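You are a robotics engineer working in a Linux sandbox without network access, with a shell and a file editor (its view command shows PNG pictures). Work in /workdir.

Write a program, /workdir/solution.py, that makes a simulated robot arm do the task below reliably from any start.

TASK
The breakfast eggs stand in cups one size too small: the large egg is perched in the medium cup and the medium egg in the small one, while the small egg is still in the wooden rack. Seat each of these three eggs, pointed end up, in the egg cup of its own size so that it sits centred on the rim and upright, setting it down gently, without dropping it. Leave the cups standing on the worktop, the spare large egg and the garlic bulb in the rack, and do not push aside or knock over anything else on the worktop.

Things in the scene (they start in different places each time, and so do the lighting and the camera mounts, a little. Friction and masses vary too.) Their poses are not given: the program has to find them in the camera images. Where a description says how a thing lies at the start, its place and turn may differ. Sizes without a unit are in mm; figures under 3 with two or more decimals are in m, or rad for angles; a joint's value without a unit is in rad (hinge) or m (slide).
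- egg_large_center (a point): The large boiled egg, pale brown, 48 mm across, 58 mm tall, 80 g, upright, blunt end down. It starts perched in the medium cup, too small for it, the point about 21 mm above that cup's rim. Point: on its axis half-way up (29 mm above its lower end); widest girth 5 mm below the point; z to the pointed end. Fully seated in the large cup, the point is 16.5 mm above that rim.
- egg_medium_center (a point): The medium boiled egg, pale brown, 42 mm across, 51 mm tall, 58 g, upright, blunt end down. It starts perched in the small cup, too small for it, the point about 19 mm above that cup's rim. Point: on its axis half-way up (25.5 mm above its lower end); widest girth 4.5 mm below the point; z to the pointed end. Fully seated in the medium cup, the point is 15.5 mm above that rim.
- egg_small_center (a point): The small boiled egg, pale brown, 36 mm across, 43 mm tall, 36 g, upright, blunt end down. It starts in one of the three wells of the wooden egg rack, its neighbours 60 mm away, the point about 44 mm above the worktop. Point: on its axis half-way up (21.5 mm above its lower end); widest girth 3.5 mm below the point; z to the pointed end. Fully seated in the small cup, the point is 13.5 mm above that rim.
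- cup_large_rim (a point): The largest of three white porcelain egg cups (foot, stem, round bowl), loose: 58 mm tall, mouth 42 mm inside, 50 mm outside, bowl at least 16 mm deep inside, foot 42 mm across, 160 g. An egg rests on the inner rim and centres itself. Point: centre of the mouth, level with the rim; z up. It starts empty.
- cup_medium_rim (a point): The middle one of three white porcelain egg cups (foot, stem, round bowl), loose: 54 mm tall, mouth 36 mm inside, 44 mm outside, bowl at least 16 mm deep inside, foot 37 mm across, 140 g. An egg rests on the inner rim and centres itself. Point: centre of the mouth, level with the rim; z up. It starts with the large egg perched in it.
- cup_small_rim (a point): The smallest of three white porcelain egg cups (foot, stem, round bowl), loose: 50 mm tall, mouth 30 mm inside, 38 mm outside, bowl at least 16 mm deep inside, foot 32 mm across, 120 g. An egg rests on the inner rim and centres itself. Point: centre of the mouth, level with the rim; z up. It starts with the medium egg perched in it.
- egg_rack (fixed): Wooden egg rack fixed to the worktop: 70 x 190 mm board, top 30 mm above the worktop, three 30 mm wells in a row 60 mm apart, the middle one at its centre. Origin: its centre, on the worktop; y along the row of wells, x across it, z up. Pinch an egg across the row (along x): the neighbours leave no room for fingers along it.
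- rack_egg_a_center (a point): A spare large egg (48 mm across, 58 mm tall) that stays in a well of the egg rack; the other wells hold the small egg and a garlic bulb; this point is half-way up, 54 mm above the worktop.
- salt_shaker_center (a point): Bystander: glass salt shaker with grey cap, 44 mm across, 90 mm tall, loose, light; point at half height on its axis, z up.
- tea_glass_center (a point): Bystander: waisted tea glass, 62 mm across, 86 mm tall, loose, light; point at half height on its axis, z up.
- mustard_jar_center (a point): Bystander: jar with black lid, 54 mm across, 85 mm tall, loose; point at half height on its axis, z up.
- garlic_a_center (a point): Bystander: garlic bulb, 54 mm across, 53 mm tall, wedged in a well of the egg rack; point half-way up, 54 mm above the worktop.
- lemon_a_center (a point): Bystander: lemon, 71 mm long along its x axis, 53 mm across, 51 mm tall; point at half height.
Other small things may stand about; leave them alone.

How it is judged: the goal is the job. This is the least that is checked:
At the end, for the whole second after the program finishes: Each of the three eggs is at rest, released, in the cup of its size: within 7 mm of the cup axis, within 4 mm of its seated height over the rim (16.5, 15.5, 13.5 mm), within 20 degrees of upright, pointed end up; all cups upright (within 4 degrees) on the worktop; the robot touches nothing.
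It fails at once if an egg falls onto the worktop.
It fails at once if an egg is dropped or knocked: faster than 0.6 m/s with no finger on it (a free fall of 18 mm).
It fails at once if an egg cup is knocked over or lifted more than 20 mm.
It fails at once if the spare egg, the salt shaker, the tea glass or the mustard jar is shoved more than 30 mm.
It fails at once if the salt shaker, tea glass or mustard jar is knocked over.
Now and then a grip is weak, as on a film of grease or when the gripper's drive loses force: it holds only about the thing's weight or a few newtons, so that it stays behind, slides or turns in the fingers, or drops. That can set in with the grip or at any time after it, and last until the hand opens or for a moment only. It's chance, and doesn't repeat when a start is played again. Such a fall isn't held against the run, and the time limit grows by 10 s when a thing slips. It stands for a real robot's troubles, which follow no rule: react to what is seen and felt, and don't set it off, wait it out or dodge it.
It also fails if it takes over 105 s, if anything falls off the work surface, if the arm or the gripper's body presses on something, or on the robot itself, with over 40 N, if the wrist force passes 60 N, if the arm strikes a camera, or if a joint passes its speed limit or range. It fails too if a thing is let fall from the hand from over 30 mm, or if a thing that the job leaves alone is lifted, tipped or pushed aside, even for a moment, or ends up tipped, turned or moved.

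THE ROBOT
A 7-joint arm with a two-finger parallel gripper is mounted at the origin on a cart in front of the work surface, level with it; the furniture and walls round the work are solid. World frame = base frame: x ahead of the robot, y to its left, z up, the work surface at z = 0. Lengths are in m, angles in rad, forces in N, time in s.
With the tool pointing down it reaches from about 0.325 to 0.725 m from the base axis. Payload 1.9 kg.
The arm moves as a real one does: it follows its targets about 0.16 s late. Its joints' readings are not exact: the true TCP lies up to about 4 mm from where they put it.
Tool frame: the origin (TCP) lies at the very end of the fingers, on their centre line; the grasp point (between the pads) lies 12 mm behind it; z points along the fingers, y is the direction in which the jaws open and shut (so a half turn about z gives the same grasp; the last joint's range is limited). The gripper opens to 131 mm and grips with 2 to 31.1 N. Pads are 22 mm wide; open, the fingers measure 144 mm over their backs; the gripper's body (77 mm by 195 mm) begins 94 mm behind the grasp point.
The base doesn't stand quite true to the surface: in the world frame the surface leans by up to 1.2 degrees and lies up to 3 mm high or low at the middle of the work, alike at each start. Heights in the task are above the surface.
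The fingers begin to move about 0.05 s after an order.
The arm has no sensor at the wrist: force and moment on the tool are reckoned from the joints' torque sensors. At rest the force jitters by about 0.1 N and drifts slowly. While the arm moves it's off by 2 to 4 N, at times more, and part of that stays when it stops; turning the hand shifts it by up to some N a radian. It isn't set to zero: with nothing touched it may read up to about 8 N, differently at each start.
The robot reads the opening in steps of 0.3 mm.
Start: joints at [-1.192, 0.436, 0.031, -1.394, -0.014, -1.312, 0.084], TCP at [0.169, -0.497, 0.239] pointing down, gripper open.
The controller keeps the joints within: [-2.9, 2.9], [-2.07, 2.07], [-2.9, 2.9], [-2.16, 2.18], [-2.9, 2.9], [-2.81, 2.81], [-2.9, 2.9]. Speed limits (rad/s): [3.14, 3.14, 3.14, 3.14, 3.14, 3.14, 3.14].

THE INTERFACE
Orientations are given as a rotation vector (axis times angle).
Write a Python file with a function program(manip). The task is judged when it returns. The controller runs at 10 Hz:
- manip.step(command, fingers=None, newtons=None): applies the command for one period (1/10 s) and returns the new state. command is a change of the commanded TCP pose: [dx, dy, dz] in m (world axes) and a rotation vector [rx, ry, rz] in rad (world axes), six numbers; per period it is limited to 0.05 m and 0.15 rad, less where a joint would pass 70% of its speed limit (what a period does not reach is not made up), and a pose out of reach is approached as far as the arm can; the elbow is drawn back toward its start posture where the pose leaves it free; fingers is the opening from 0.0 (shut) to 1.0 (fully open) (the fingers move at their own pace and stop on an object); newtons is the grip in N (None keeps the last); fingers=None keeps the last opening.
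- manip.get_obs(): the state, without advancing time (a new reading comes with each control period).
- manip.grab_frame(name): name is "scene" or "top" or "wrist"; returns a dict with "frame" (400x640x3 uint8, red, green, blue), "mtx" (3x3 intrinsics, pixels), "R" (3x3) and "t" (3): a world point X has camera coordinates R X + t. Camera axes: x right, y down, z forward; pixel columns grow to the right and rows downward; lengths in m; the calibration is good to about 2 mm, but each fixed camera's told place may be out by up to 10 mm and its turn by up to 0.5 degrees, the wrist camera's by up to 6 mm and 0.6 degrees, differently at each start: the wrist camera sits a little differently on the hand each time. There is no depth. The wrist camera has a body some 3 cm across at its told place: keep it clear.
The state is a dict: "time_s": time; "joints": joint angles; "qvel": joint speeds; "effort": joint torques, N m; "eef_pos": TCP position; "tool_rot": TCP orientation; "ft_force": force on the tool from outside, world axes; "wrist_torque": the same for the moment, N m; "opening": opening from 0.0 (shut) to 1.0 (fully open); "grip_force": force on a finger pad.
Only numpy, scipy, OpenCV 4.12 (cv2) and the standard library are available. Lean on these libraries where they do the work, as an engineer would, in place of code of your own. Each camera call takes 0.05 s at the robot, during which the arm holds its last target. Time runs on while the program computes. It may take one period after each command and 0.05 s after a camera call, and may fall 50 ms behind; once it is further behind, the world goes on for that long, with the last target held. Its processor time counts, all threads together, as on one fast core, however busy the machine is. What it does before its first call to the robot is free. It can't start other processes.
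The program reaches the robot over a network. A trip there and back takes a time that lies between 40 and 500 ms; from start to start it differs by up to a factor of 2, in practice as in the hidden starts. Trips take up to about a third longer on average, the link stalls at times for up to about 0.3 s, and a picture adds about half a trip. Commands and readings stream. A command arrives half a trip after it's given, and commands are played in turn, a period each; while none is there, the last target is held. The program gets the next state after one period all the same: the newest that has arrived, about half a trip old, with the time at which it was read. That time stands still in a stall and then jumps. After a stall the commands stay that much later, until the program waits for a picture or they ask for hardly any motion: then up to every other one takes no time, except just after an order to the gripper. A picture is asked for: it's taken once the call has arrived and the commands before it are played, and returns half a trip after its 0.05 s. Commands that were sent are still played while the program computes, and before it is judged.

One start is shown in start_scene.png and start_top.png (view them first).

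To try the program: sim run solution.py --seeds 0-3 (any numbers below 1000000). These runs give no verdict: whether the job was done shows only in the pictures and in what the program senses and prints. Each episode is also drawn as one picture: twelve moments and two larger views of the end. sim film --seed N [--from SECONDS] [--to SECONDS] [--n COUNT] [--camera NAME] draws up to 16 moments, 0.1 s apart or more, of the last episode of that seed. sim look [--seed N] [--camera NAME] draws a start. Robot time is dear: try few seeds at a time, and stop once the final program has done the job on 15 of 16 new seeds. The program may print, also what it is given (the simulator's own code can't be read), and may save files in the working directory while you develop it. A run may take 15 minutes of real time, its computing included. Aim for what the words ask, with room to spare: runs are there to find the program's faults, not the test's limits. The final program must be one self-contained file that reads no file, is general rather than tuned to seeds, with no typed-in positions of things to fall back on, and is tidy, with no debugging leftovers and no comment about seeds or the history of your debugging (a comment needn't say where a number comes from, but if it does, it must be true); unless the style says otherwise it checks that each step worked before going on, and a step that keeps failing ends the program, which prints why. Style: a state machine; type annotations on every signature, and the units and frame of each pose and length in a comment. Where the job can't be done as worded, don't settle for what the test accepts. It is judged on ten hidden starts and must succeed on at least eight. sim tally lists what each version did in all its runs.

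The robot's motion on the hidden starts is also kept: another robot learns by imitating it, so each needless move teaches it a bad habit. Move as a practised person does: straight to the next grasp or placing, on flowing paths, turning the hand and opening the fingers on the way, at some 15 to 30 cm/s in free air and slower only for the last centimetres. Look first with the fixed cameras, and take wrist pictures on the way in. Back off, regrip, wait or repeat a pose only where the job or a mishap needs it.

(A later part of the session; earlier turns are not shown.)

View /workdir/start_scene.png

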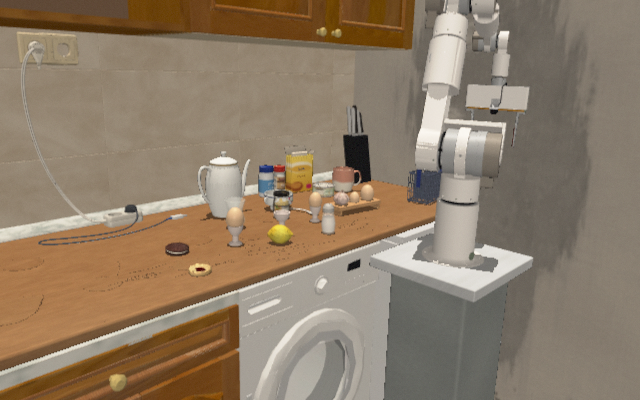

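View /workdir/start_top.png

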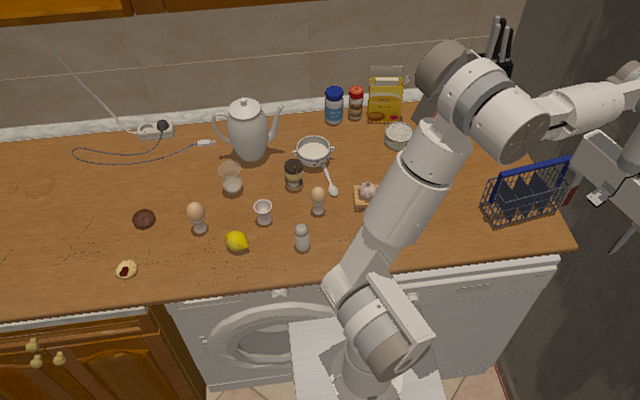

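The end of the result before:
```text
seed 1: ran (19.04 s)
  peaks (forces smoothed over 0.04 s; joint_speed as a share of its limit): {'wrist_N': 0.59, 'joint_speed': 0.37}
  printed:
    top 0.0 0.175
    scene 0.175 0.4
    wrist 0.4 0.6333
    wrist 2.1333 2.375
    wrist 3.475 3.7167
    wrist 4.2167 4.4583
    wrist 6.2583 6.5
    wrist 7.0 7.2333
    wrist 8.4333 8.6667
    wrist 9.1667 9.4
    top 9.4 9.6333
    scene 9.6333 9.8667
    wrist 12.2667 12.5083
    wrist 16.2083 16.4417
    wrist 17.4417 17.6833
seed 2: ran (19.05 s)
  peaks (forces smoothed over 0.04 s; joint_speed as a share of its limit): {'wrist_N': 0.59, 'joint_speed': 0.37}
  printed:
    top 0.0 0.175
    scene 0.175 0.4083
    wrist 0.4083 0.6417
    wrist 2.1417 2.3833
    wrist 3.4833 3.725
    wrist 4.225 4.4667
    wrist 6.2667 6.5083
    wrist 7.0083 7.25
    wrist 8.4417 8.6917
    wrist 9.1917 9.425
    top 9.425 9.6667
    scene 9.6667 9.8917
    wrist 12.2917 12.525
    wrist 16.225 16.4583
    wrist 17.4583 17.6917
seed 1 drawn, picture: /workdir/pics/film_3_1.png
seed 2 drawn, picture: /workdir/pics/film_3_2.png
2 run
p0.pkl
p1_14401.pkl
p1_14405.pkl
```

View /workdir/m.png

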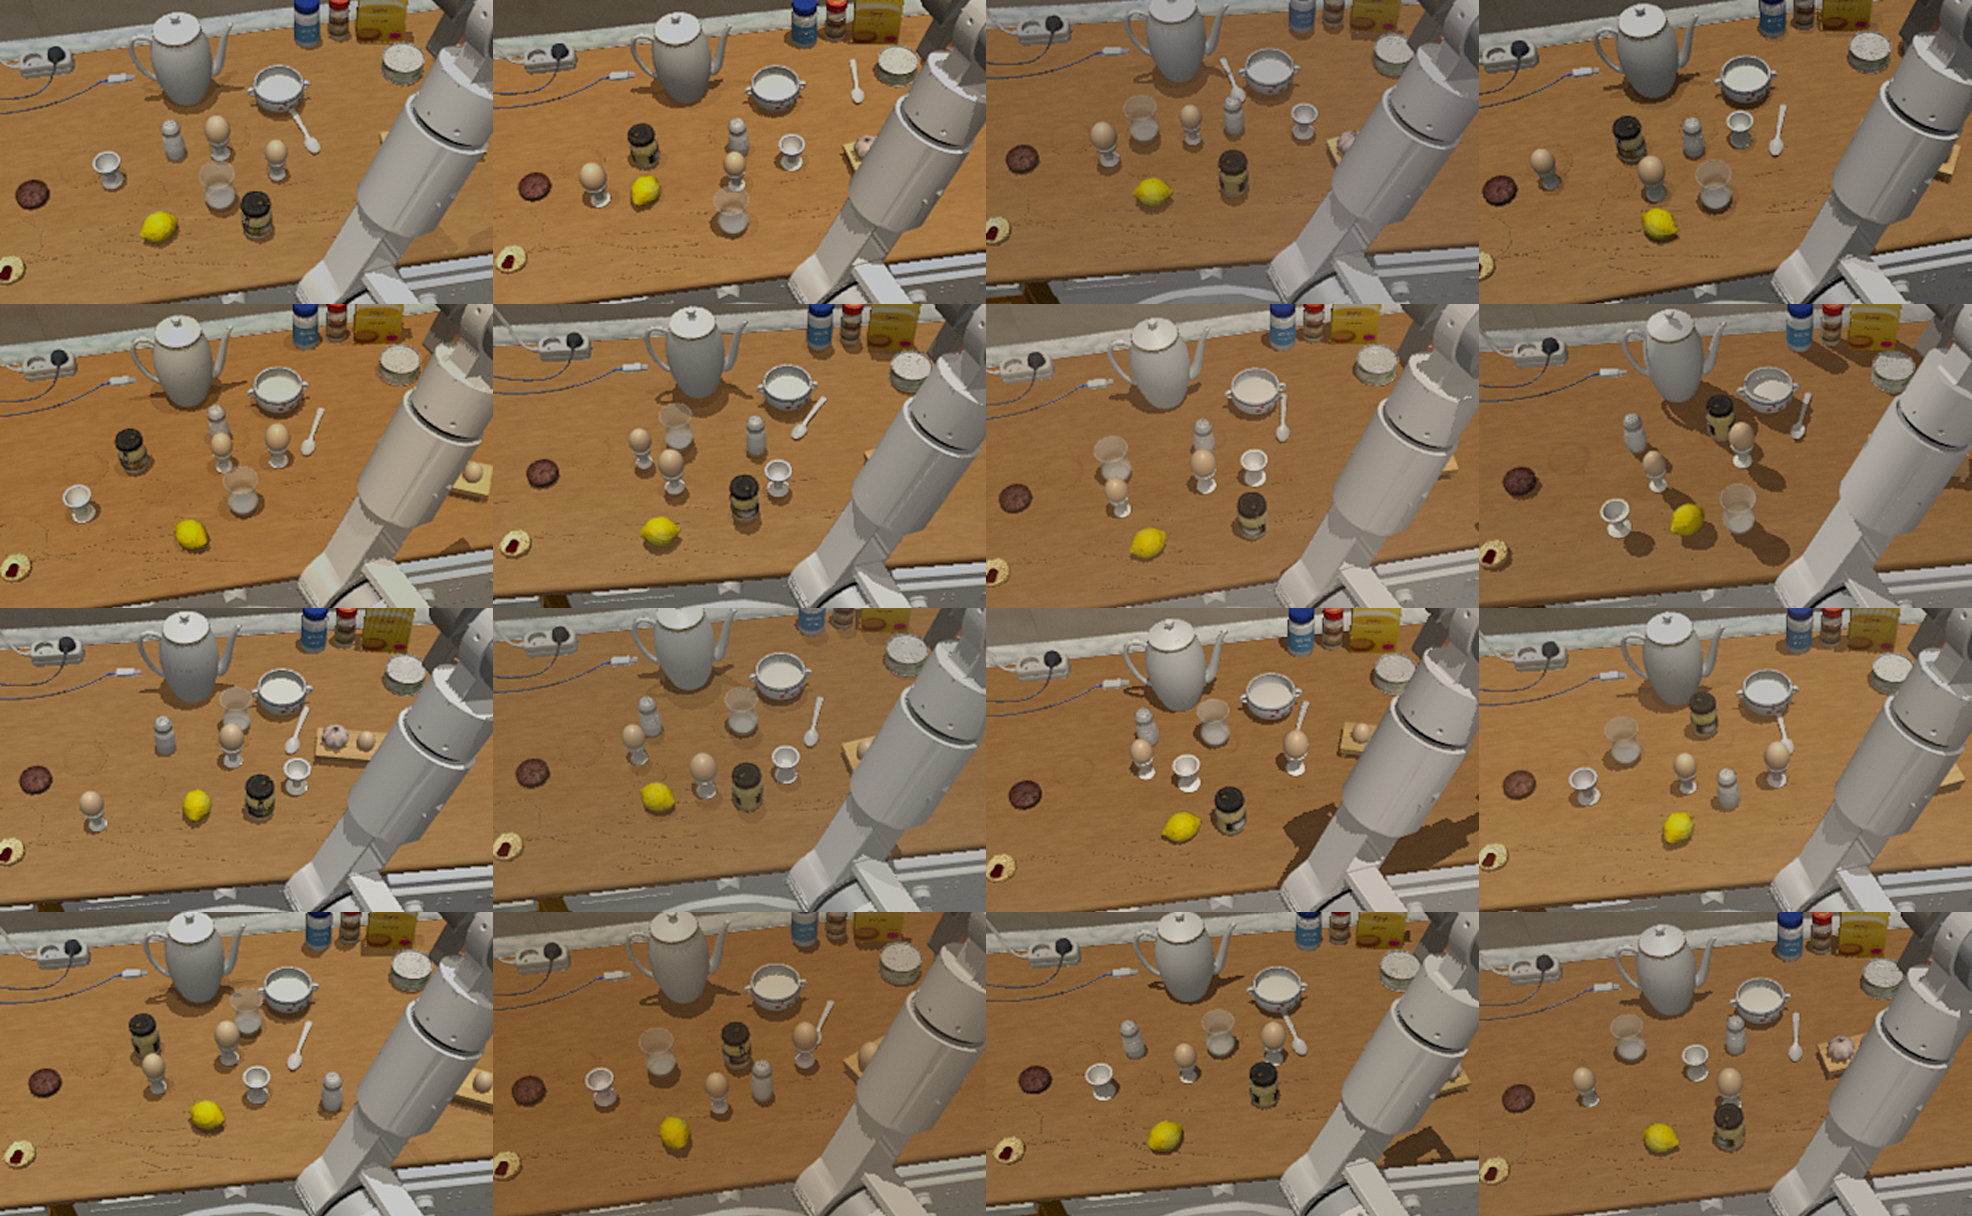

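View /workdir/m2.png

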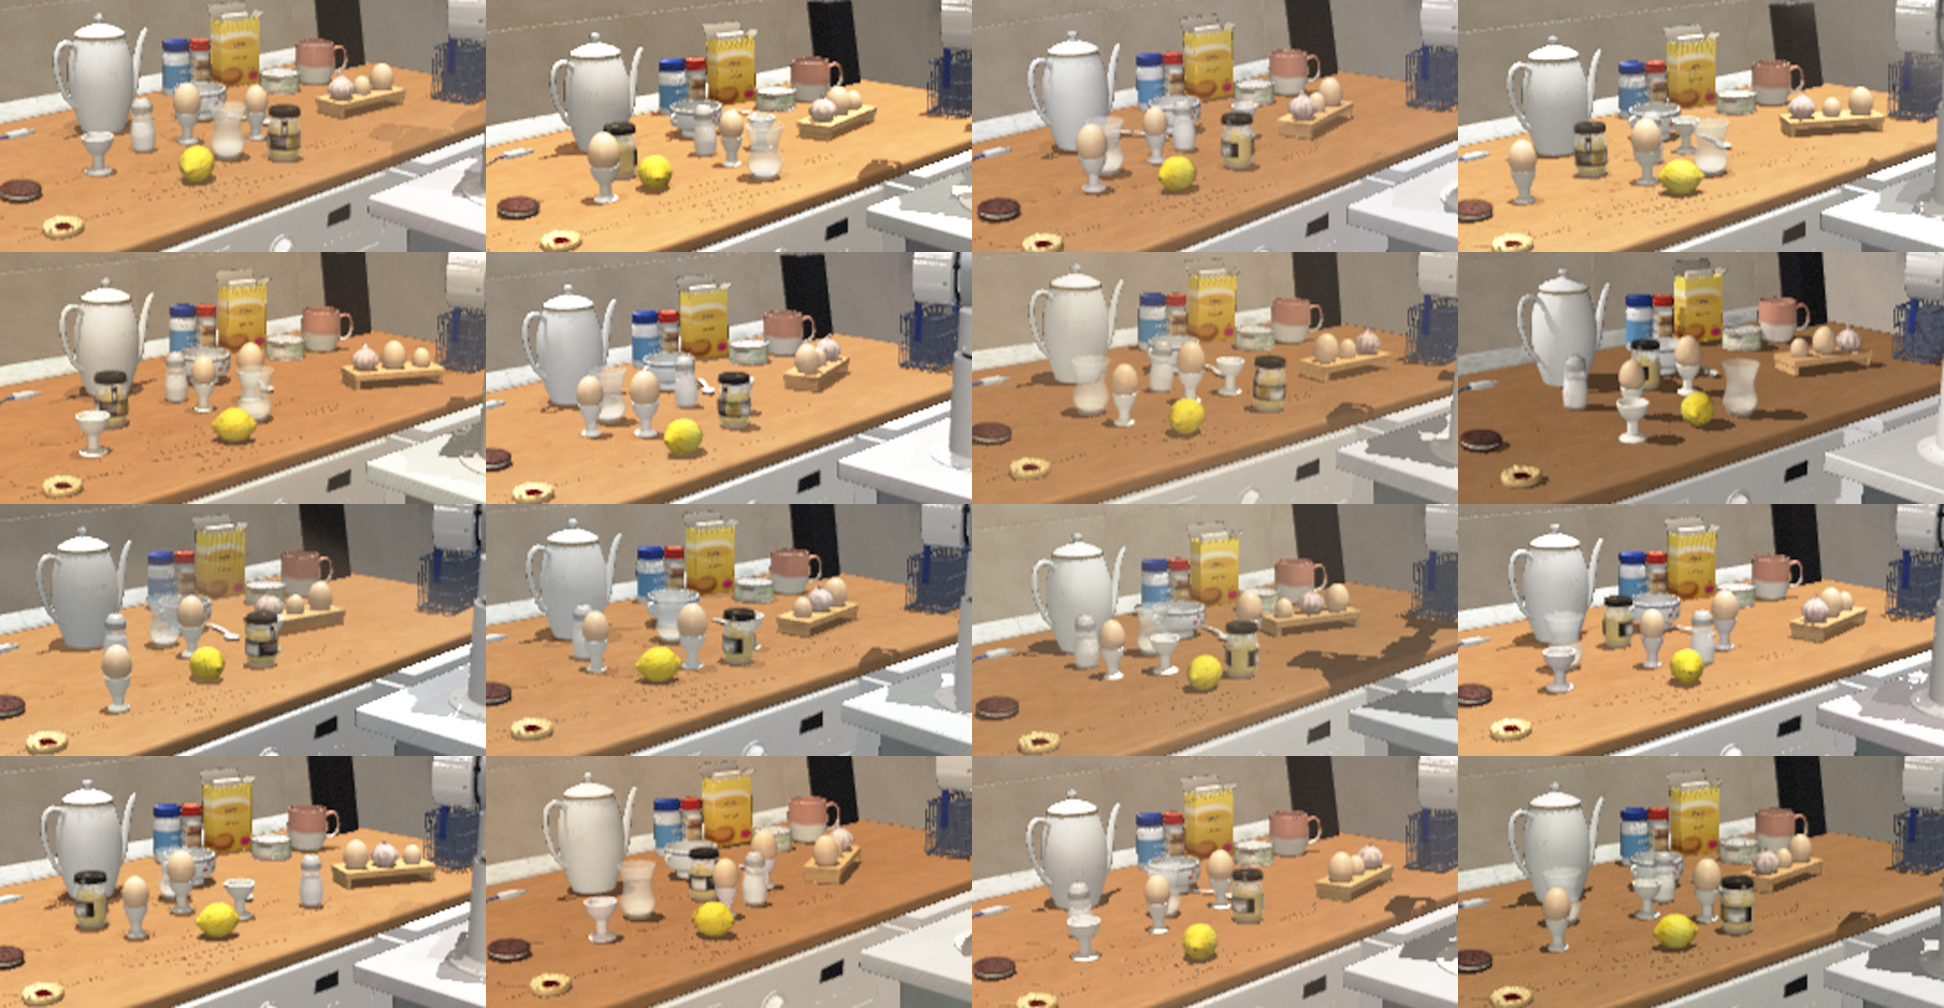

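```bash
cd /workdir; cat > dev/v1.py <<'E'
import pickle,numpy as np,cv2,glob
from scipy.spatial.transform import Rotation as Rot
np.set_printoptions(precision=4,suppress=True,linewidth=200)
for k,fn in enumerate(sorted(glob.glob('data/p1_*'))):
    log,fr=pickle.load(open(fn,'rb'))
    ims=[f['frame'][:,:,::-1] for f in fr]
    ims=[ims[i] for i in (3,4,5,7,9,10,12,13,14)]
    cv2.imwrite(f'm{k}.png',np.vstack([np.hstack(ims[i:i+3]) for i in (0,3,6)]))
    for f in fr:
        if f['name']=='wrist':
            o=f['obs'];Rt=Rot.from_rotvec(o['tool_rot']).as_matrix()
            print(o['time_s'],o['eef_pos']-f['cmd'][0],(Rot.from_rotvec(o['tool_rot'])*f['cmd'][1].inv()).as_rotvec(),Rt.T@(-f['R'].T@f['t']-o['eef_pos']),Rot.from_matrix(Rt.T@f['R'].T).as_rotvec(),o['opening'],o['joints'])
    print(fr[2]['mtx'])
    if k==0:
      for o,p in log: print(round(o['time_s'],3),o['eef_pos'],p,o['ft_force'],round(o['opening'],3),o['grip_force'])
E
python3 dev/v1.py
```

View /workdir/m0.png

View /workdir/m1.png

```text
0.6333 [-0. -0.  0.] [-0. -0. -0.] [ 0.0711  0.0145 -0.1789] [-0.1895 -0.1902  1.5622] 0.9994436823654932 [-1.1925  0.4357  0.0326 -1.3999 -0.0118 -1.3124  0.0837]
2.375 [-0.0013 -0.0036  0.0025] [-0.0058 -0.0046 -0.0041] [ 0.0696  0.022  -0.1789] [-0.1881 -0.1914  1.5762] 0.9994436823654932 [-0.7928  0.3145  0.1656 -1.5254 -0.055  -1.2989  0.0833]
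3.7167 [-0.0015 -0.0035  0.0024] [-0.0023 -0.0047 -0.0045] [ 0.0672  0.0235 -0.181 ] [-0.1888 -0.193   1.5812] 0.9994436823654932 [-0.497   0.4074  0.2396 -1.5385 -0.1019 -1.2028  0.0644]
4.4583 [-0.     -0.0028  0.0022] [-0.0037 -0.0055 -0.0005] [ 0.0711  0.0146 -0.1789] [-0.1895 -0.1902  1.5623] 0.9994436823654932 [-0.4661  0.4152  0.201  -1.5269 -0.0887 -1.2019  0.0502]
6.5 [-0.0001 -0.0042  0.0025] [-0.002  -0.0071 -0.0007] [ 0.0708  0.0199 -0.1791] [-0.1877 -0.1916  1.5671] 0.6010973936899863 [ 0.11    0.3418  0.2244 -1.637  -0.0857 -1.1659  0.3559]
7.2333 [-0.     -0.0028  0.0022] [-0.0019 -0.0063 -0.0006] [ 0.0711  0.0145 -0.1789] [-0.1894 -0.1902  1.5624] 0.6010973936899863 [ 0.1442  0.3502  0.183  -1.6253 -0.072  -1.1669  0.3449]
8.6667 [-0.0006 -0.0043  0.0015] [-0.001  -0.0047  0.0023] [ 0.072   0.0224 -0.1786] [-0.1899 -0.1903  1.5624] 0.6010973936899863 [ 0.5045  0.4729  0.2108 -1.4383 -0.105  -1.2382  0.7246]
9.4 [-0.     -0.0028  0.0022] [-0.0019 -0.0065 -0.0006] [ 0.0712  0.0146 -0.1789] [-0.1895 -0.1902  1.5624] 0.6010973936899863 [ 0.5276  0.4796  0.1811 -1.4258 -0.0939 -1.2405  0.7195]
12.5083 [-0.0001 -0.0028  0.0022] [ 0.0063 -0.0017 -0.0004] [ 0.0711  0.0145 -0.1789] [-0.1894 -0.1903  1.5622] 0.6010973936899863 [ 0.4547  0.5194  0.2772 -1.546  -0.1495 -1.092  -0.8043]
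16.4417 [ 0.     -0.0028  0.0023] [-0.0062 -0.002  -0.0006] [ 0.0711  0.0144 -0.1789] [-0.1895 -0.1902  1.5622] 0.3697226032616979 [ 0.5763  0.5138 -0.2634 -1.6188  0.1423 -1.0285  1.2724]
17.6833 [-0.     -0.0028  0.0023] [-0.0063 -0.002  -0.0006] [ 0.0711  0.0145 -0.1789] [-0.1895 -0.1902  1.5622] 0.002385307117817406 [ 0.5306  0.4924 -0.1948 -1.6365  0.0996 -1.0231  1.307 ]
[[415.3234   0.     316.7179]
 [  0.     415.3234 204.7534]
 [  0.       0.       1.    ]]
0.733 [ 0.1685 -0.4944  0.2363] [ 0.171  -0.4923  0.2364] [-0.0826 -3.1139 -1.1049] 0.999 0.0
0.833 [ 0.1685 -0.4944  0.2363] [ 0.1778 -0.4864  0.2369] [-0.0613 -3.0509 -1.1575] 0.999 0.0
0.933 [ 0.1689 -0.4942  0.2367] [ 0.1884 -0.4773  0.2377] [-0.7485 -2.375  -1.228 ] 0.999 0.0
1.033 [ 0.1721 -0.492   0.2377] [ 0.2021 -0.4656  0.2387] [-0.2527 -3.6009  0.0746] 0.999 0.0
1.133 [ 0.1804 -0.4858  0.2387] [ 0.2182 -0.4518  0.2398] [ 0.6271 -2.4883 -0.5543] 0.999 0.0
1.233 [ 0.1922 -0.4764  0.24  ] [ 0.2359 -0.4365  0.2411] [-0.2828 -2.2042 -1.262 ] 0.999 0.0
1.333 [ 0.2067 -0.4644  0.2413] [ 0.2547 -0.4204  0.2424] [ 0.5916 -3.8236 -0.3226] 0.999 0.0
1.433 [ 0.2232 -0.4504  0.2427] [ 0.2738 -0.404   0.2438] [-0.0741 -1.8889 -1.2896] 0.999 0.0
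1.533 [ 0.2411 -0.4351  0.2441] [ 0.2926 -0.3879  0.2452] [ 0.8875 -1.1478 -0.9249] 0.999 0.0
1.633 [ 0.2599 -0.419   0.2456] [ 0.3104 -0.3726  0.2464] [ 0.313  -2.35   -0.7143] 0.999 0.0
1.733 [ 0.2788 -0.4027  0.247 ] [ 0.3264 -0.3588  0.2476] [ 0.3694 -1.4379 -0.5501] 0.999 0.0
1.833 [ 0.2974 -0.3869  0.2484] [ 0.3401 -0.3471  0.2486] [ 0.0565 -2.5272 -0.9887] 0.999 0.0
1.933 [ 0.3148 -0.3721  0.2497] [ 0.3507 -0.338   0.2493] [ 1.6561 -1.5288 -1.3623] 0.999 0.0
2.033 [ 0.3301 -0.3587  0.2508] [ 0.3576 -0.3321  0.2498] [ 1.609  -1.0452 -1.1966] 0.999 0.0
2.133 [ 0.3424 -0.3472  0.2512] [ 0.36 -0.33  0.25] [ 0.1667 -1.2577 -1.4582] 0.999 0.0
2.475 [ 0.3597 -0.3328  0.2524] [ 0.3628 -0.327   0.2488] [ 0.8681 -0.5871 -1.41  ] 0.999 0.0
2.575 [ 0.3595 -0.3331  0.2523] [ 0.3705 -0.3187  0.2456] [ 0.4919 -0.5989 -1.3898] 0.999 0.0
2.675 [ 0.3602 -0.3322  0.252 ] [ 0.3819 -0.3063  0.2409] [ 0.342  -1.2064 -1.5781] 0.999 0.0
2.775 [ 0.3651 -0.328   0.2506] [ 0.3961 -0.2909  0.235 ] [-0.0826 -1.6814 -0.8064] 0.999 0.0
2.875 [ 0.3734 -0.3187  0.2467] [ 0.4118 -0.2738  0.2284] [ 0.9267 -1.6236 -0.8241] 0.999 0.0
2.975 [ 0.3859 -0.3052  0.2416] [ 0.4282 -0.2562  0.2216] [ 1.1253 -1.5383 -0.9066] 0.999 0.0
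3.075 [ 0.4004 -0.2895  0.2357] [ 0.4439 -0.2391  0.215 ] [ 0.2399 -1.656  -0.839 ] 0.999 0.0
3.175 [ 0.4162 -0.2724  0.2291] [ 0.4581 -0.2237  0.2091] [ 1.34   -1.5877 -0.014 ] 0.999 0.0
3.275 [ 0.4323 -0.2549  0.2224] [ 0.4695 -0.2113  0.2044] [ 1.52   -0.9008 -0.8421] 0.999 0.0
3.375 [ 0.4468 -0.2378  0.2154] [ 0.4772 -0.203   0.2012] [ 1.4609 -0.6901 -1.0666] 0.999 0.0
3.475 [ 0.4601 -0.223   0.2096] [ 0.48 -0.2   0.2 ] [ 2.187   0.3682 -0.5856] 0.999 0.0
3.817 [ 0.4796 -0.2029  0.2022] [ 0.48 -0.2   0.2 ] [ 0.9999  1.0409 -2.6788] 0.999 0.0
3.917 [ 0.4796 -0.2034  0.2024] [ 0.48 -0.2   0.2 ] [ 0.8051  0.555  -1.8273] 0.999 0.0
4.017 [ 0.4797 -0.2035  0.2024] [ 0.48 -0.2   0.2 ] [ 0.5474  0.439  -1.6991] 0.999 0.0
4.117 [ 0.4797 -0.2034  0.2024] [ 0.48 -0.2   0.2 ] [ 0.8361  0.5097 -2.0847] 0.999 0.0
4.217 [ 0.4799 -0.2031  0.2023] [ 0.48 -0.2   0.2 ] [ 0.6269  0.1892 -2.155 ] 0.999 0.0
4.558 [ 0.48   -0.2028  0.2022] [ 0.48   -0.1973  0.2   ] [ 0.3086  0.1756 -2.3501] 0.999 0.0
4.658 [ 0.48   -0.2028  0.2022] [ 0.48   -0.1897  0.2   ] [ 0.2449  0.0686 -2.3038] 0.988 0.0
4.758 [ 0.48   -0.2022  0.2022] [ 0.48   -0.1778  0.2   ] [ 0.3757 -0.0636 -1.4752] 0.861 0.0
4.858 [ 0.4801 -0.1981  0.2018] [ 0.48   -0.1621  0.2   ] [ 1.8489 -1.6536 -0.7953] 0.701 0.0
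4.958 [ 0.4801 -0.1891  0.2018] [ 0.48   -0.1434  0.2   ] [ 1.5624 -1.7346 -1.7416] 0.613 0.0
5.058 [ 0.4802 -0.1761  0.2021] [ 0.48   -0.1222  0.2   ] [ 0.639  -0.8121 -1.6877] 0.601 0.0
5.158 [ 0.4803 -0.1596  0.2024] [ 0.48   -0.0992  0.2   ] [ 0.6585 -0.6156 -0.1136] 0.601 0.0
5.258 [ 0.4803 -0.1406  0.2025] [ 0.48   -0.0749  0.2   ] [ 1.4251 -0.481  -1.4645] 0.601 0.0
5.358 [ 0.4802 -0.1196  0.2027] [ 0.48 -0.05  0.2 ] [ 1.4046 -1.4038 -1.2219] 0.601 0.0
5.458 [ 0.4804 -0.0962  0.2028] [ 0.48   -0.0251  0.2   ] [ 1.5348 -0.2131 -0.9906] 0.601 0.0
5.558 [ 0.4804 -0.0718  0.2029] [ 0.48   -0.0008  0.2   ] [ 1.0228 -0.5375 -0.6752] 0.601 0.0
5.658 [ 0.4804 -0.0467  0.203 ] [0.48   0.0222 0.2   ] [ 1.3249  0.2519 -0.6778] 0.601 0.0
5.758 [ 0.4804 -0.022   0.203 ] [0.48   0.0434 0.2   ] [ 1.8321 -0.8214 -0.9138] 0.601 0.0
5.858 [0.4803 0.0019 0.203 ] [0.48   0.0621 0.2   ] [ 0.9784 -0.8808 -1.06  ] 0.601 0.0
5.958 [0.4803 0.0245 0.203 ] [0.48   0.0778 0.2   ] [ 0.554  -0.3914 -1.3688] 0.601 0.0
6.058 [0.4799 0.0451 0.2032] [0.48   0.0897 0.2   ] [ 2.3684  0.475  -1.1086] 0.601 0.0
6.158 [0.4797 0.0631 0.2032] [0.48   0.0973 0.2   ] [ 0.41    0.213  -1.5176] 0.601 0.0
6.258 [0.4796 0.0778 0.2032] [0.48 0.1  0.2 ] [ 0.5396  0.896  -1.1115] 0.601 0.0
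6.6 [0.4799 0.0966 0.2023] [0.48 0.1  0.2 ] [ 2.5488  0.2949 -1.3251] 0.601 0.0
6.7 [0.48   0.0966 0.2023] [0.48 0.1  0.2 ] [ 2.3328  0.2925 -1.0183] 0.601 0.0
6.8 [0.48   0.0967 0.2023] [0.48 0.1  0.2 ] [ 2.5258  0.2666 -1.109 ] 0.601 0.0
6.9 [0.48   0.0968 0.2023] [0.48 0.1  0.2 ] [ 2.492   0.4357 -1.2093] 0.601 0.0
7.0 [0.48   0.097  0.2022] [0.48 0.1  0.2 ] [ 2.989   0.4846 -0.8124] 0.601 0.0
7.333 [0.48   0.0973 0.2022] [0.4796 0.1039 0.2   ] [ 2.3661  0.0806 -0.8658] 0.601 0.0
7.433 [0.48   0.0972 0.2022] [0.4785 0.1148 0.2   ] [ 2.2476  0.0282 -0.9132] 0.601 0.0
7.533 [0.4798 0.0985 0.2023] [0.4769 0.1313 0.2   ] [ 1.4145 -0.1119 -0.8463] 0.601 0.0
7.633 [0.4793 0.1042 0.2023] [0.4748 0.1519 0.2   ] [ 2.8866 -1.1098 -1.1357] 0.601 0.0
7.733 [0.4781 0.1168 0.2022] [0.4725 0.1752 0.2   ] [ 1.8315 -0.2132 -0.7018] 0.601 0.0
7.833 [0.4764 0.1338 0.2023] [0.47 0.2  0.2 ] [ 0.9148 -0.2046 -1.4784] 0.601 0.0
7.933 [0.4744 0.155  0.2022] [0.4675 0.2248 0.2   ] [ 1.7925 -0.9601 -0.7187] 0.601 0.0
8.033 [0.472  0.1785 0.2022] [0.4652 0.2481 0.2   ] [0.4398 0.413  0.0318] 0.601 0.0
8.133 [0.4695 0.2032 0.2021] [0.4631 0.2687 0.2   ] [ 2.0917  0.6371 -0.6092] 0.601 0.0
8.233 [0.4669 0.2276 0.2019] [0.4615 0.2852 0.2   ] [ 0.6187  0.9373 -1.0479] 0.601 0.0
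8.333 [0.4644 0.2503 0.2017] [0.4604 0.2961 0.2   ] [ 2.1478  0.0048 -1.0077] 0.601 0.0
8.433 [0.4622 0.2699 0.2015] [0.46 0.3  0.2 ] [ 1.3386  0.1179 -2.4324] 0.601 0.0
8.767 [0.4597 0.2968 0.2019] [0.46 0.3  0.2 ] [ 1.3063  0.5157 -1.174 ] 0.601 0.0
8.867 [0.4602 0.2965 0.2022] [0.46 0.3  0.2 ] [ 0.5602  0.2279 -0.3931] 0.601 0.0
8.967 [0.4604 0.2965 0.2024] [0.46 0.3  0.2 ] [ 0.4631  0.2622 -0.9634] 0.601 0.0
9.067 [0.4603 0.2967 0.2023] [0.46 0.3  0.2 ] [ 0.8006  0.1495 -0.9406] 0.601 0.0
9.167 [0.4601 0.2969 0.2023] [0.46 0.3  0.2 ] [ 0.8096 -0.4591 -0.6211] 0.601 0.0
9.967 [0.46   0.2972 0.2023] [0.46   0.3    0.1995] [ 0.8228 -0.0195 -0.4911] 0.601 0.0
10.067 [0.46   0.2972 0.2023] [0.46   0.3    0.1981] [ 0.8463  0.0045 -0.5455] 0.601 0.0
10.167 [0.4599 0.2971 0.2021] [0.46  0.3   0.196] [ 1.4915 -0.1692 -0.1034] 0.601 0.0
10.267 [0.4604 0.2975 0.2017] [0.46   0.3    0.1931] [ 1.3877 -0.3426 -0.9586] 0.601 0.0
10.367 [0.4601 0.2976 0.2001] [0.46   0.3    0.1897] [ 1.8075  0.0297 -0.5681] 0.601 0.0
10.467 [0.46   0.2977 0.1977] [0.46   0.3    0.1858] [ 1.8607  1.3528 -0.5961] 0.601 0.0
10.567 [0.46   0.2977 0.1947] [0.46   0.3    0.1816] [ 0.823   0.7585 -1.2326] 0.601 0.0
10.667 [0.46   0.2977 0.1914] [0.46  0.3   0.177] [ 0.8631  0.9651 -0.764 ] 0.601 0.0
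10.767 [0.46   0.2976 0.1875] [0.46   0.3    0.1724] [ 0.1431  1.0191 -0.6663] 0.601 0.0
10.867 [0.4601 0.2976 0.1832] [0.46   0.3    0.1676] [ 1.0849  1.253  -0.1862] 0.601 0.0
10.967 [0.4601 0.2976 0.1787] [0.46  0.3   0.163] [ 0.5691  2.3451 -0.076 ] 0.601 0.0
11.067 [0.4601 0.2975 0.174 ] [0.46   0.3    0.1584] [ 0.4452  1.3416 -1.0641] 0.601 0.0
11.167 [0.4602 0.2975 0.1693] [0.46   0.3    0.1542] [0.044  1.3316 0.58  ] 0.601 0.0
11.267 [0.4602 0.2974 0.1646] [0.46   0.3    0.1503] [-0.3681  1.6784 -1.2904] 0.601 0.0
11.367 [0.4602 0.2974 0.1602] [0.46   0.3    0.1469] [0.3422 1.9331 0.0451] 0.601 0.0
11.467 [0.4602 0.2974 0.156 ] [0.46  0.3   0.144] [-0.1231  1.5115 -0.5606] 0.601 0.0
11.567 [0.4602 0.2974 0.1522] [0.46   0.3    0.1419] [-0.4826  1.9458 -1.3005] 0.601 0.0
11.667 [0.4602 0.2973 0.1489] [0.46   0.3    0.1405] [-1.7408  0.6549 -1.1812] 0.601 0.0
11.767 [0.4602 0.2973 0.1462] [0.46 0.3  0.14] [-1.594   2.451  -1.8955] 0.601 0.0
11.867 [0.4602 0.2975 0.1443] [0.46 0.3  0.14] [-1.8767  0.6736 -1.0144] 0.601 0.0
11.967 [0.4605 0.2972 0.1431] [0.46 0.3  0.14] [-1.096   1.21   -0.6233] 0.601 0.0
12.067 [0.4598 0.2967 0.1421] [0.46 0.3  0.14] [-1.5681  0.653  -0.3031] 0.601 0.0
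12.167 [0.4598 0.297  0.1421] [0.46 0.3  0.14] [-1.3495  1.1047 -0.7834] 0.601 0.0
12.267 [0.4599 0.2971 0.1422] [0.46 0.3  0.14] [-1.6222  1.286  -0.5617] 0.601 0.0
12.608 [0.4599 0.2973 0.1422] [0.46   0.2996 0.14  ] [-1.8361  1.3568  0.0418] 0.601 0.0
12.708 [0.4599 0.2972 0.1422] [0.46   0.2983 0.14  ] [-1.922   1.4428  0.1657] 0.589 0.0
12.808 [0.46   0.297  0.1422] [0.46   0.2963 0.14  ] [-2.3019  1.657  -0.3685] 0.46 0.0
12.908 [0.46   0.2963 0.1422] [0.46   0.2936 0.14  ] [-1.2954  1.5902 -1.0603] 0.382 0.0
13.008 [0.4599 0.2949 0.1422] [0.46   0.2902 0.14  ] [-1.5066  0.3115 -0.0848] 0.372 0.0
13.108 [0.4599 0.2928 0.1422] [0.46   0.2862 0.14  ] [-1.7059  1.8239 -1.1991] 0.37 0.0
13.208 [0.46   0.29   0.1422] [0.46   0.2816 0.14  ] [-2.0643  2.1962  0.114 ] 0.37 0.0
13.308 [0.4603 0.2868 0.1423] [0.46   0.2766 0.14  ] [-1.5586  2.438  -1.0941] 0.37 0.0
13.408 [0.4604 0.2828 0.1421] [0.46   0.2711 0.14  ] [-1.7106  1.9298 -0.6964] 0.37 0.0
13.508 [0.4603 0.2781 0.1418] [0.46   0.2652 0.14  ] [-0.7657  2.352  -0.0503] 0.37 0.0
13.608 [0.4603 0.273  0.1418] [0.46  0.259 0.14 ] [-1.2032  2.533  -1.2551] 0.37 0.0
13.708 [0.4603 0.2675 0.1419] [0.46   0.2525 0.14  ] [-0.5616  3.1493 -1.2104] 0.37 0.0
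13.808 [0.4603 0.2617 0.1419] [0.46   0.2458 0.14  ] [ 0.2211  2.0897 -0.4307] 0.37 0.0
13.908 [0.4603 0.2555 0.1419] [0.46  0.239 0.14 ] [-0.5006  1.5923 -1.6364] 0.37 0.0
14.008 [0.4603 0.249  0.1419] [0.46  0.232 0.14 ] [ 0.8191  1.558  -0.9362] 0.37 0.0
14.108 [0.4604 0.2424 0.1421] [0.46  0.225 0.14 ] [ 1.0154  0.8669 -1.0335] 0.37 0.0
14.208 [0.4604 0.2356 0.1424] [0.46  0.218 0.14 ] [ 1.3779  1.9414 -1.3809] 0.37 0.0
14.308 [0.4605 0.2287 0.1428] [0.46  0.211 0.14 ] [ 0.8     1.0872 -1.068 ] 0.37 0.0
14.408 [0.4605 0.2217 0.1429] [0.46   0.2042 0.14  ] [ 1.344   1.9486 -0.54  ] 0.37 0.0
14.508 [0.4606 0.2148 0.1429] [0.46   0.1975 0.14  ] [ 1.8092  0.8514 -1.4754] 0.37 0.0
14.608 [0.4606 0.2079 0.1429] [0.46  0.191 0.14 ] [ 1.7479  0.4976 -1.3616] 0.37 0.0
14.708 [0.4606 0.2011 0.1429] [0.46   0.1848 0.14  ] [ 2.1898  0.351  -0.4136] 0.37 0.0
14.808 [0.4606 0.1945 0.1429] [0.46   0.1789 0.14  ] [ 1.4805  0.1648 -1.2618] 0.37 0.0
14.908 [0.4606 0.1881 0.1429] [0.46   0.1734 0.14  ] [ 0.0704  0.2904 -0.4823] 0.37 0.0
15.008 [0.4606 0.182  0.1429] [0.46   0.1684 0.14  ] [ 1.188  -1.6883 -1.2107] 0.37 0.0
15.108 [0.4606 0.1763 0.1429] [0.46   0.1638 0.14  ] [ 0.9355 -2.7426  0.4458] 0.37 0.0
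15.208 [0.4607 0.1709 0.1429] [0.46   0.1598 0.14  ] [ 1.1772 -1.0955 -1.8887] 0.37 0.0
15.308 [0.4605 0.1664 0.1429] [0.46   0.1564 0.14  ] [ 0.8445 -1.2287 -1.6231] 0.37 0.0
15.408 [0.4605 0.1622 0.1429] [0.46   0.1537 0.14  ] [ 1.2318 -0.8154 -1.0205] 0.37 0.0
15.508 [0.4605 0.1583 0.1429] [0.46   0.1517 0.14  ] [ 1.3266 -2.0596 -2.0073] 0.37 0.0
15.608 [0.4605 0.155  0.1427] [0.46   0.1504 0.14  ] [ 0.6741 -2.046  -1.6145] 0.37 0.0
15.708 [0.4603 0.1524 0.1423] [0.46 0.15 0.14] [ 0.7087 -1.8278 -1.118 ] 0.37 0.0
15.808 [0.4603 0.1502 0.1422] [0.46 0.15 0.14] [ 0.9731 -1.5931 -1.8766] 0.37 0.0
15.908 [0.4602 0.1484 0.1423] [0.46 0.15 0.14] [-0.2909 -1.3406 -1.7894] 0.37 0.0
16.008 [0.4601 0.1479 0.1423] [0.46 0.15 0.14] [-0.3485 -2.2309 -0.7417] 0.37 0.0
16.108 [0.4601 0.1476 0.1423] [0.46 0.15 0.14] [-0.3525 -2.657  -0.4631] 0.37 0.0
16.208 [0.46   0.1474 0.1423] [0.46 0.15 0.14] [-0.3482 -2.6122 -0.5906] 0.37 0.0
16.542 [0.46   0.1472 0.1423] [0.46 0.15 0.14] [-0.4663 -2.3504 -0.5664] 0.37 0.0
16.642 [0.46   0.1472 0.1423] [0.46 0.15 0.14] [-0.4633 -2.2204 -0.4978] 0.351 0.0
16.742 [0.46   0.1472 0.1422] [0.46 0.15 0.14] [-0.6634 -2.3625 -0.324 ] 0.219 0.0
16.842 [0.46   0.1472 0.1422] [0.46 0.15 0.14] [-0.7081 -2.3858 -0.3795] 0.06 0.0
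16.942 [0.46   0.1472 0.1423] [0.46 0.15 0.14] [-0.7196 -2.3757 -0.4118] 0.007 0.0
17.042 [0.46   0.1472 0.1423] [0.46 0.15 0.14] [-0.7845 -2.5068 -0.3794] 0.002 0.0
17.142 [0.46   0.1472 0.1423] [0.46 0.15 0.14] [-0.7764 -2.4238 -0.3832] 0.002 0.0
17.242 [0.46   0.1472 0.1423] [0.46 0.15 0.14] [-0.7633 -2.3068 -0.354 ] 0.002 0.0
17.342 [0.46   0.1472 0.1423] [0.46 0.15 0.14] [-0.7626 -2.3943 -0.4457] 0.002 0.0
17.442 [0.46   0.1472 0.1423] [0.46 0.15 0.14] [-0.7239 -2.3673 -0.3856] 0.002 0.0
0.6417 [-0.  0.  0.] [-0. -0. -0.] [ 0.0711  0.0145 -0.1789] [-0.1895 -0.1902  1.5622] 0.9994436823654932 [-1.1925  0.4357  0.0326 -1.3999 -0.0118 -1.3124  0.0837]
2.3833 [-0.0013 -0.0036  0.0026] [-0.0058 -0.0046 -0.0041] [ 0.0696  0.022  -0.1789] [-0.1881 -0.1914  1.5762] 0.9994436823654932 [-0.7928  0.3145  0.1656 -1.5254 -0.055  -1.2989  0.0833]
3.725 [-0.0015 -0.0035  0.0024] [-0.0022 -0.0047 -0.0045] [ 0.0672  0.0235 -0.181 ] [-0.1888 -0.193   1.5812] 0.9994436823654932 [-0.497   0.4074  0.2396 -1.5385 -0.1019 -1.2028  0.0644]
4.4667 [-0.     -0.0028  0.0022] [-0.0037 -0.0055 -0.0005] [ 0.0711  0.0146 -0.1789] [-0.1895 -0.1902  1.5623] 0.9994436823654932 [-0.4661  0.4152  0.201  -1.5269 -0.0887 -1.2019  0.0502]
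6.5083 [-0.0001 -0.0042  0.0024] [-0.002  -0.0071 -0.0007] [ 0.0708  0.0199 -0.1792] [-0.1877 -0.1915  1.5671] 0.6010973936899863 [ 0.11    0.3418  0.2244 -1.637  -0.0857 -1.1659  0.356 ]
7.25 [-0.     -0.0028  0.0022] [-0.0018 -0.0063 -0.0006] [ 0.0711  0.0146 -0.1789] [-0.1894 -0.1902  1.5624] 0.6010973936899863 [ 0.1442  0.3502  0.183  -1.6253 -0.072  -1.1669  0.3449]
8.6917 [-0.0006 -0.004   0.0016] [-0.001  -0.0047  0.0023] [ 0.072   0.0227 -0.1786] [-0.1899 -0.1904  1.5624] 0.6010973936899863 [ 0.5052  0.4732  0.2107 -1.4377 -0.105  -1.2384  0.7251]
9.425 [-0.     -0.0028  0.0022] [-0.0019 -0.0064 -0.0006] [ 0.0712  0.0146 -0.1789] [-0.1895 -0.1902  1.5624] 0.6010973936899863 [ 0.5276  0.4796  0.1812 -1.4258 -0.0939 -1.2405  0.7195]
12.525 [-0.0001 -0.0028  0.0022] [ 0.0063 -0.0017 -0.0004] [ 0.0711  0.0145 -0.1789] [-0.1894 -0.1903  1.5622] 0.6010973936899863 [ 0.4543  0.5193  0.2777 -1.5462 -0.1497 -1.092  -0.804 ]
16.4583 [-0.     -0.0028  0.0023] [-0.0062 -0.002  -0.0006] [ 0.0711  0.0144 -0.1789] [-0.1894 -0.1902  1.5622] 0.3697226032616979 [ 0.5763  0.5138 -0.2634 -1.6189  0.1424 -1.0285  1.2724]
17.6917 [-0.     -0.0028  0.0023] [-0.0063 -0.002  -0.0006] [ 0.0711  0.0145 -0.1789] [-0.1895 -0.1902  1.5622] 0.002385307117817406 [ 0.5308  0.4925 -0.1951 -1.6365  0.0998 -1.0231  1.3068]
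[[415.3234   0.     316.7179]
 [  0.     415.3234 204.7534]
 [  0.       0.       1.    ]]
```

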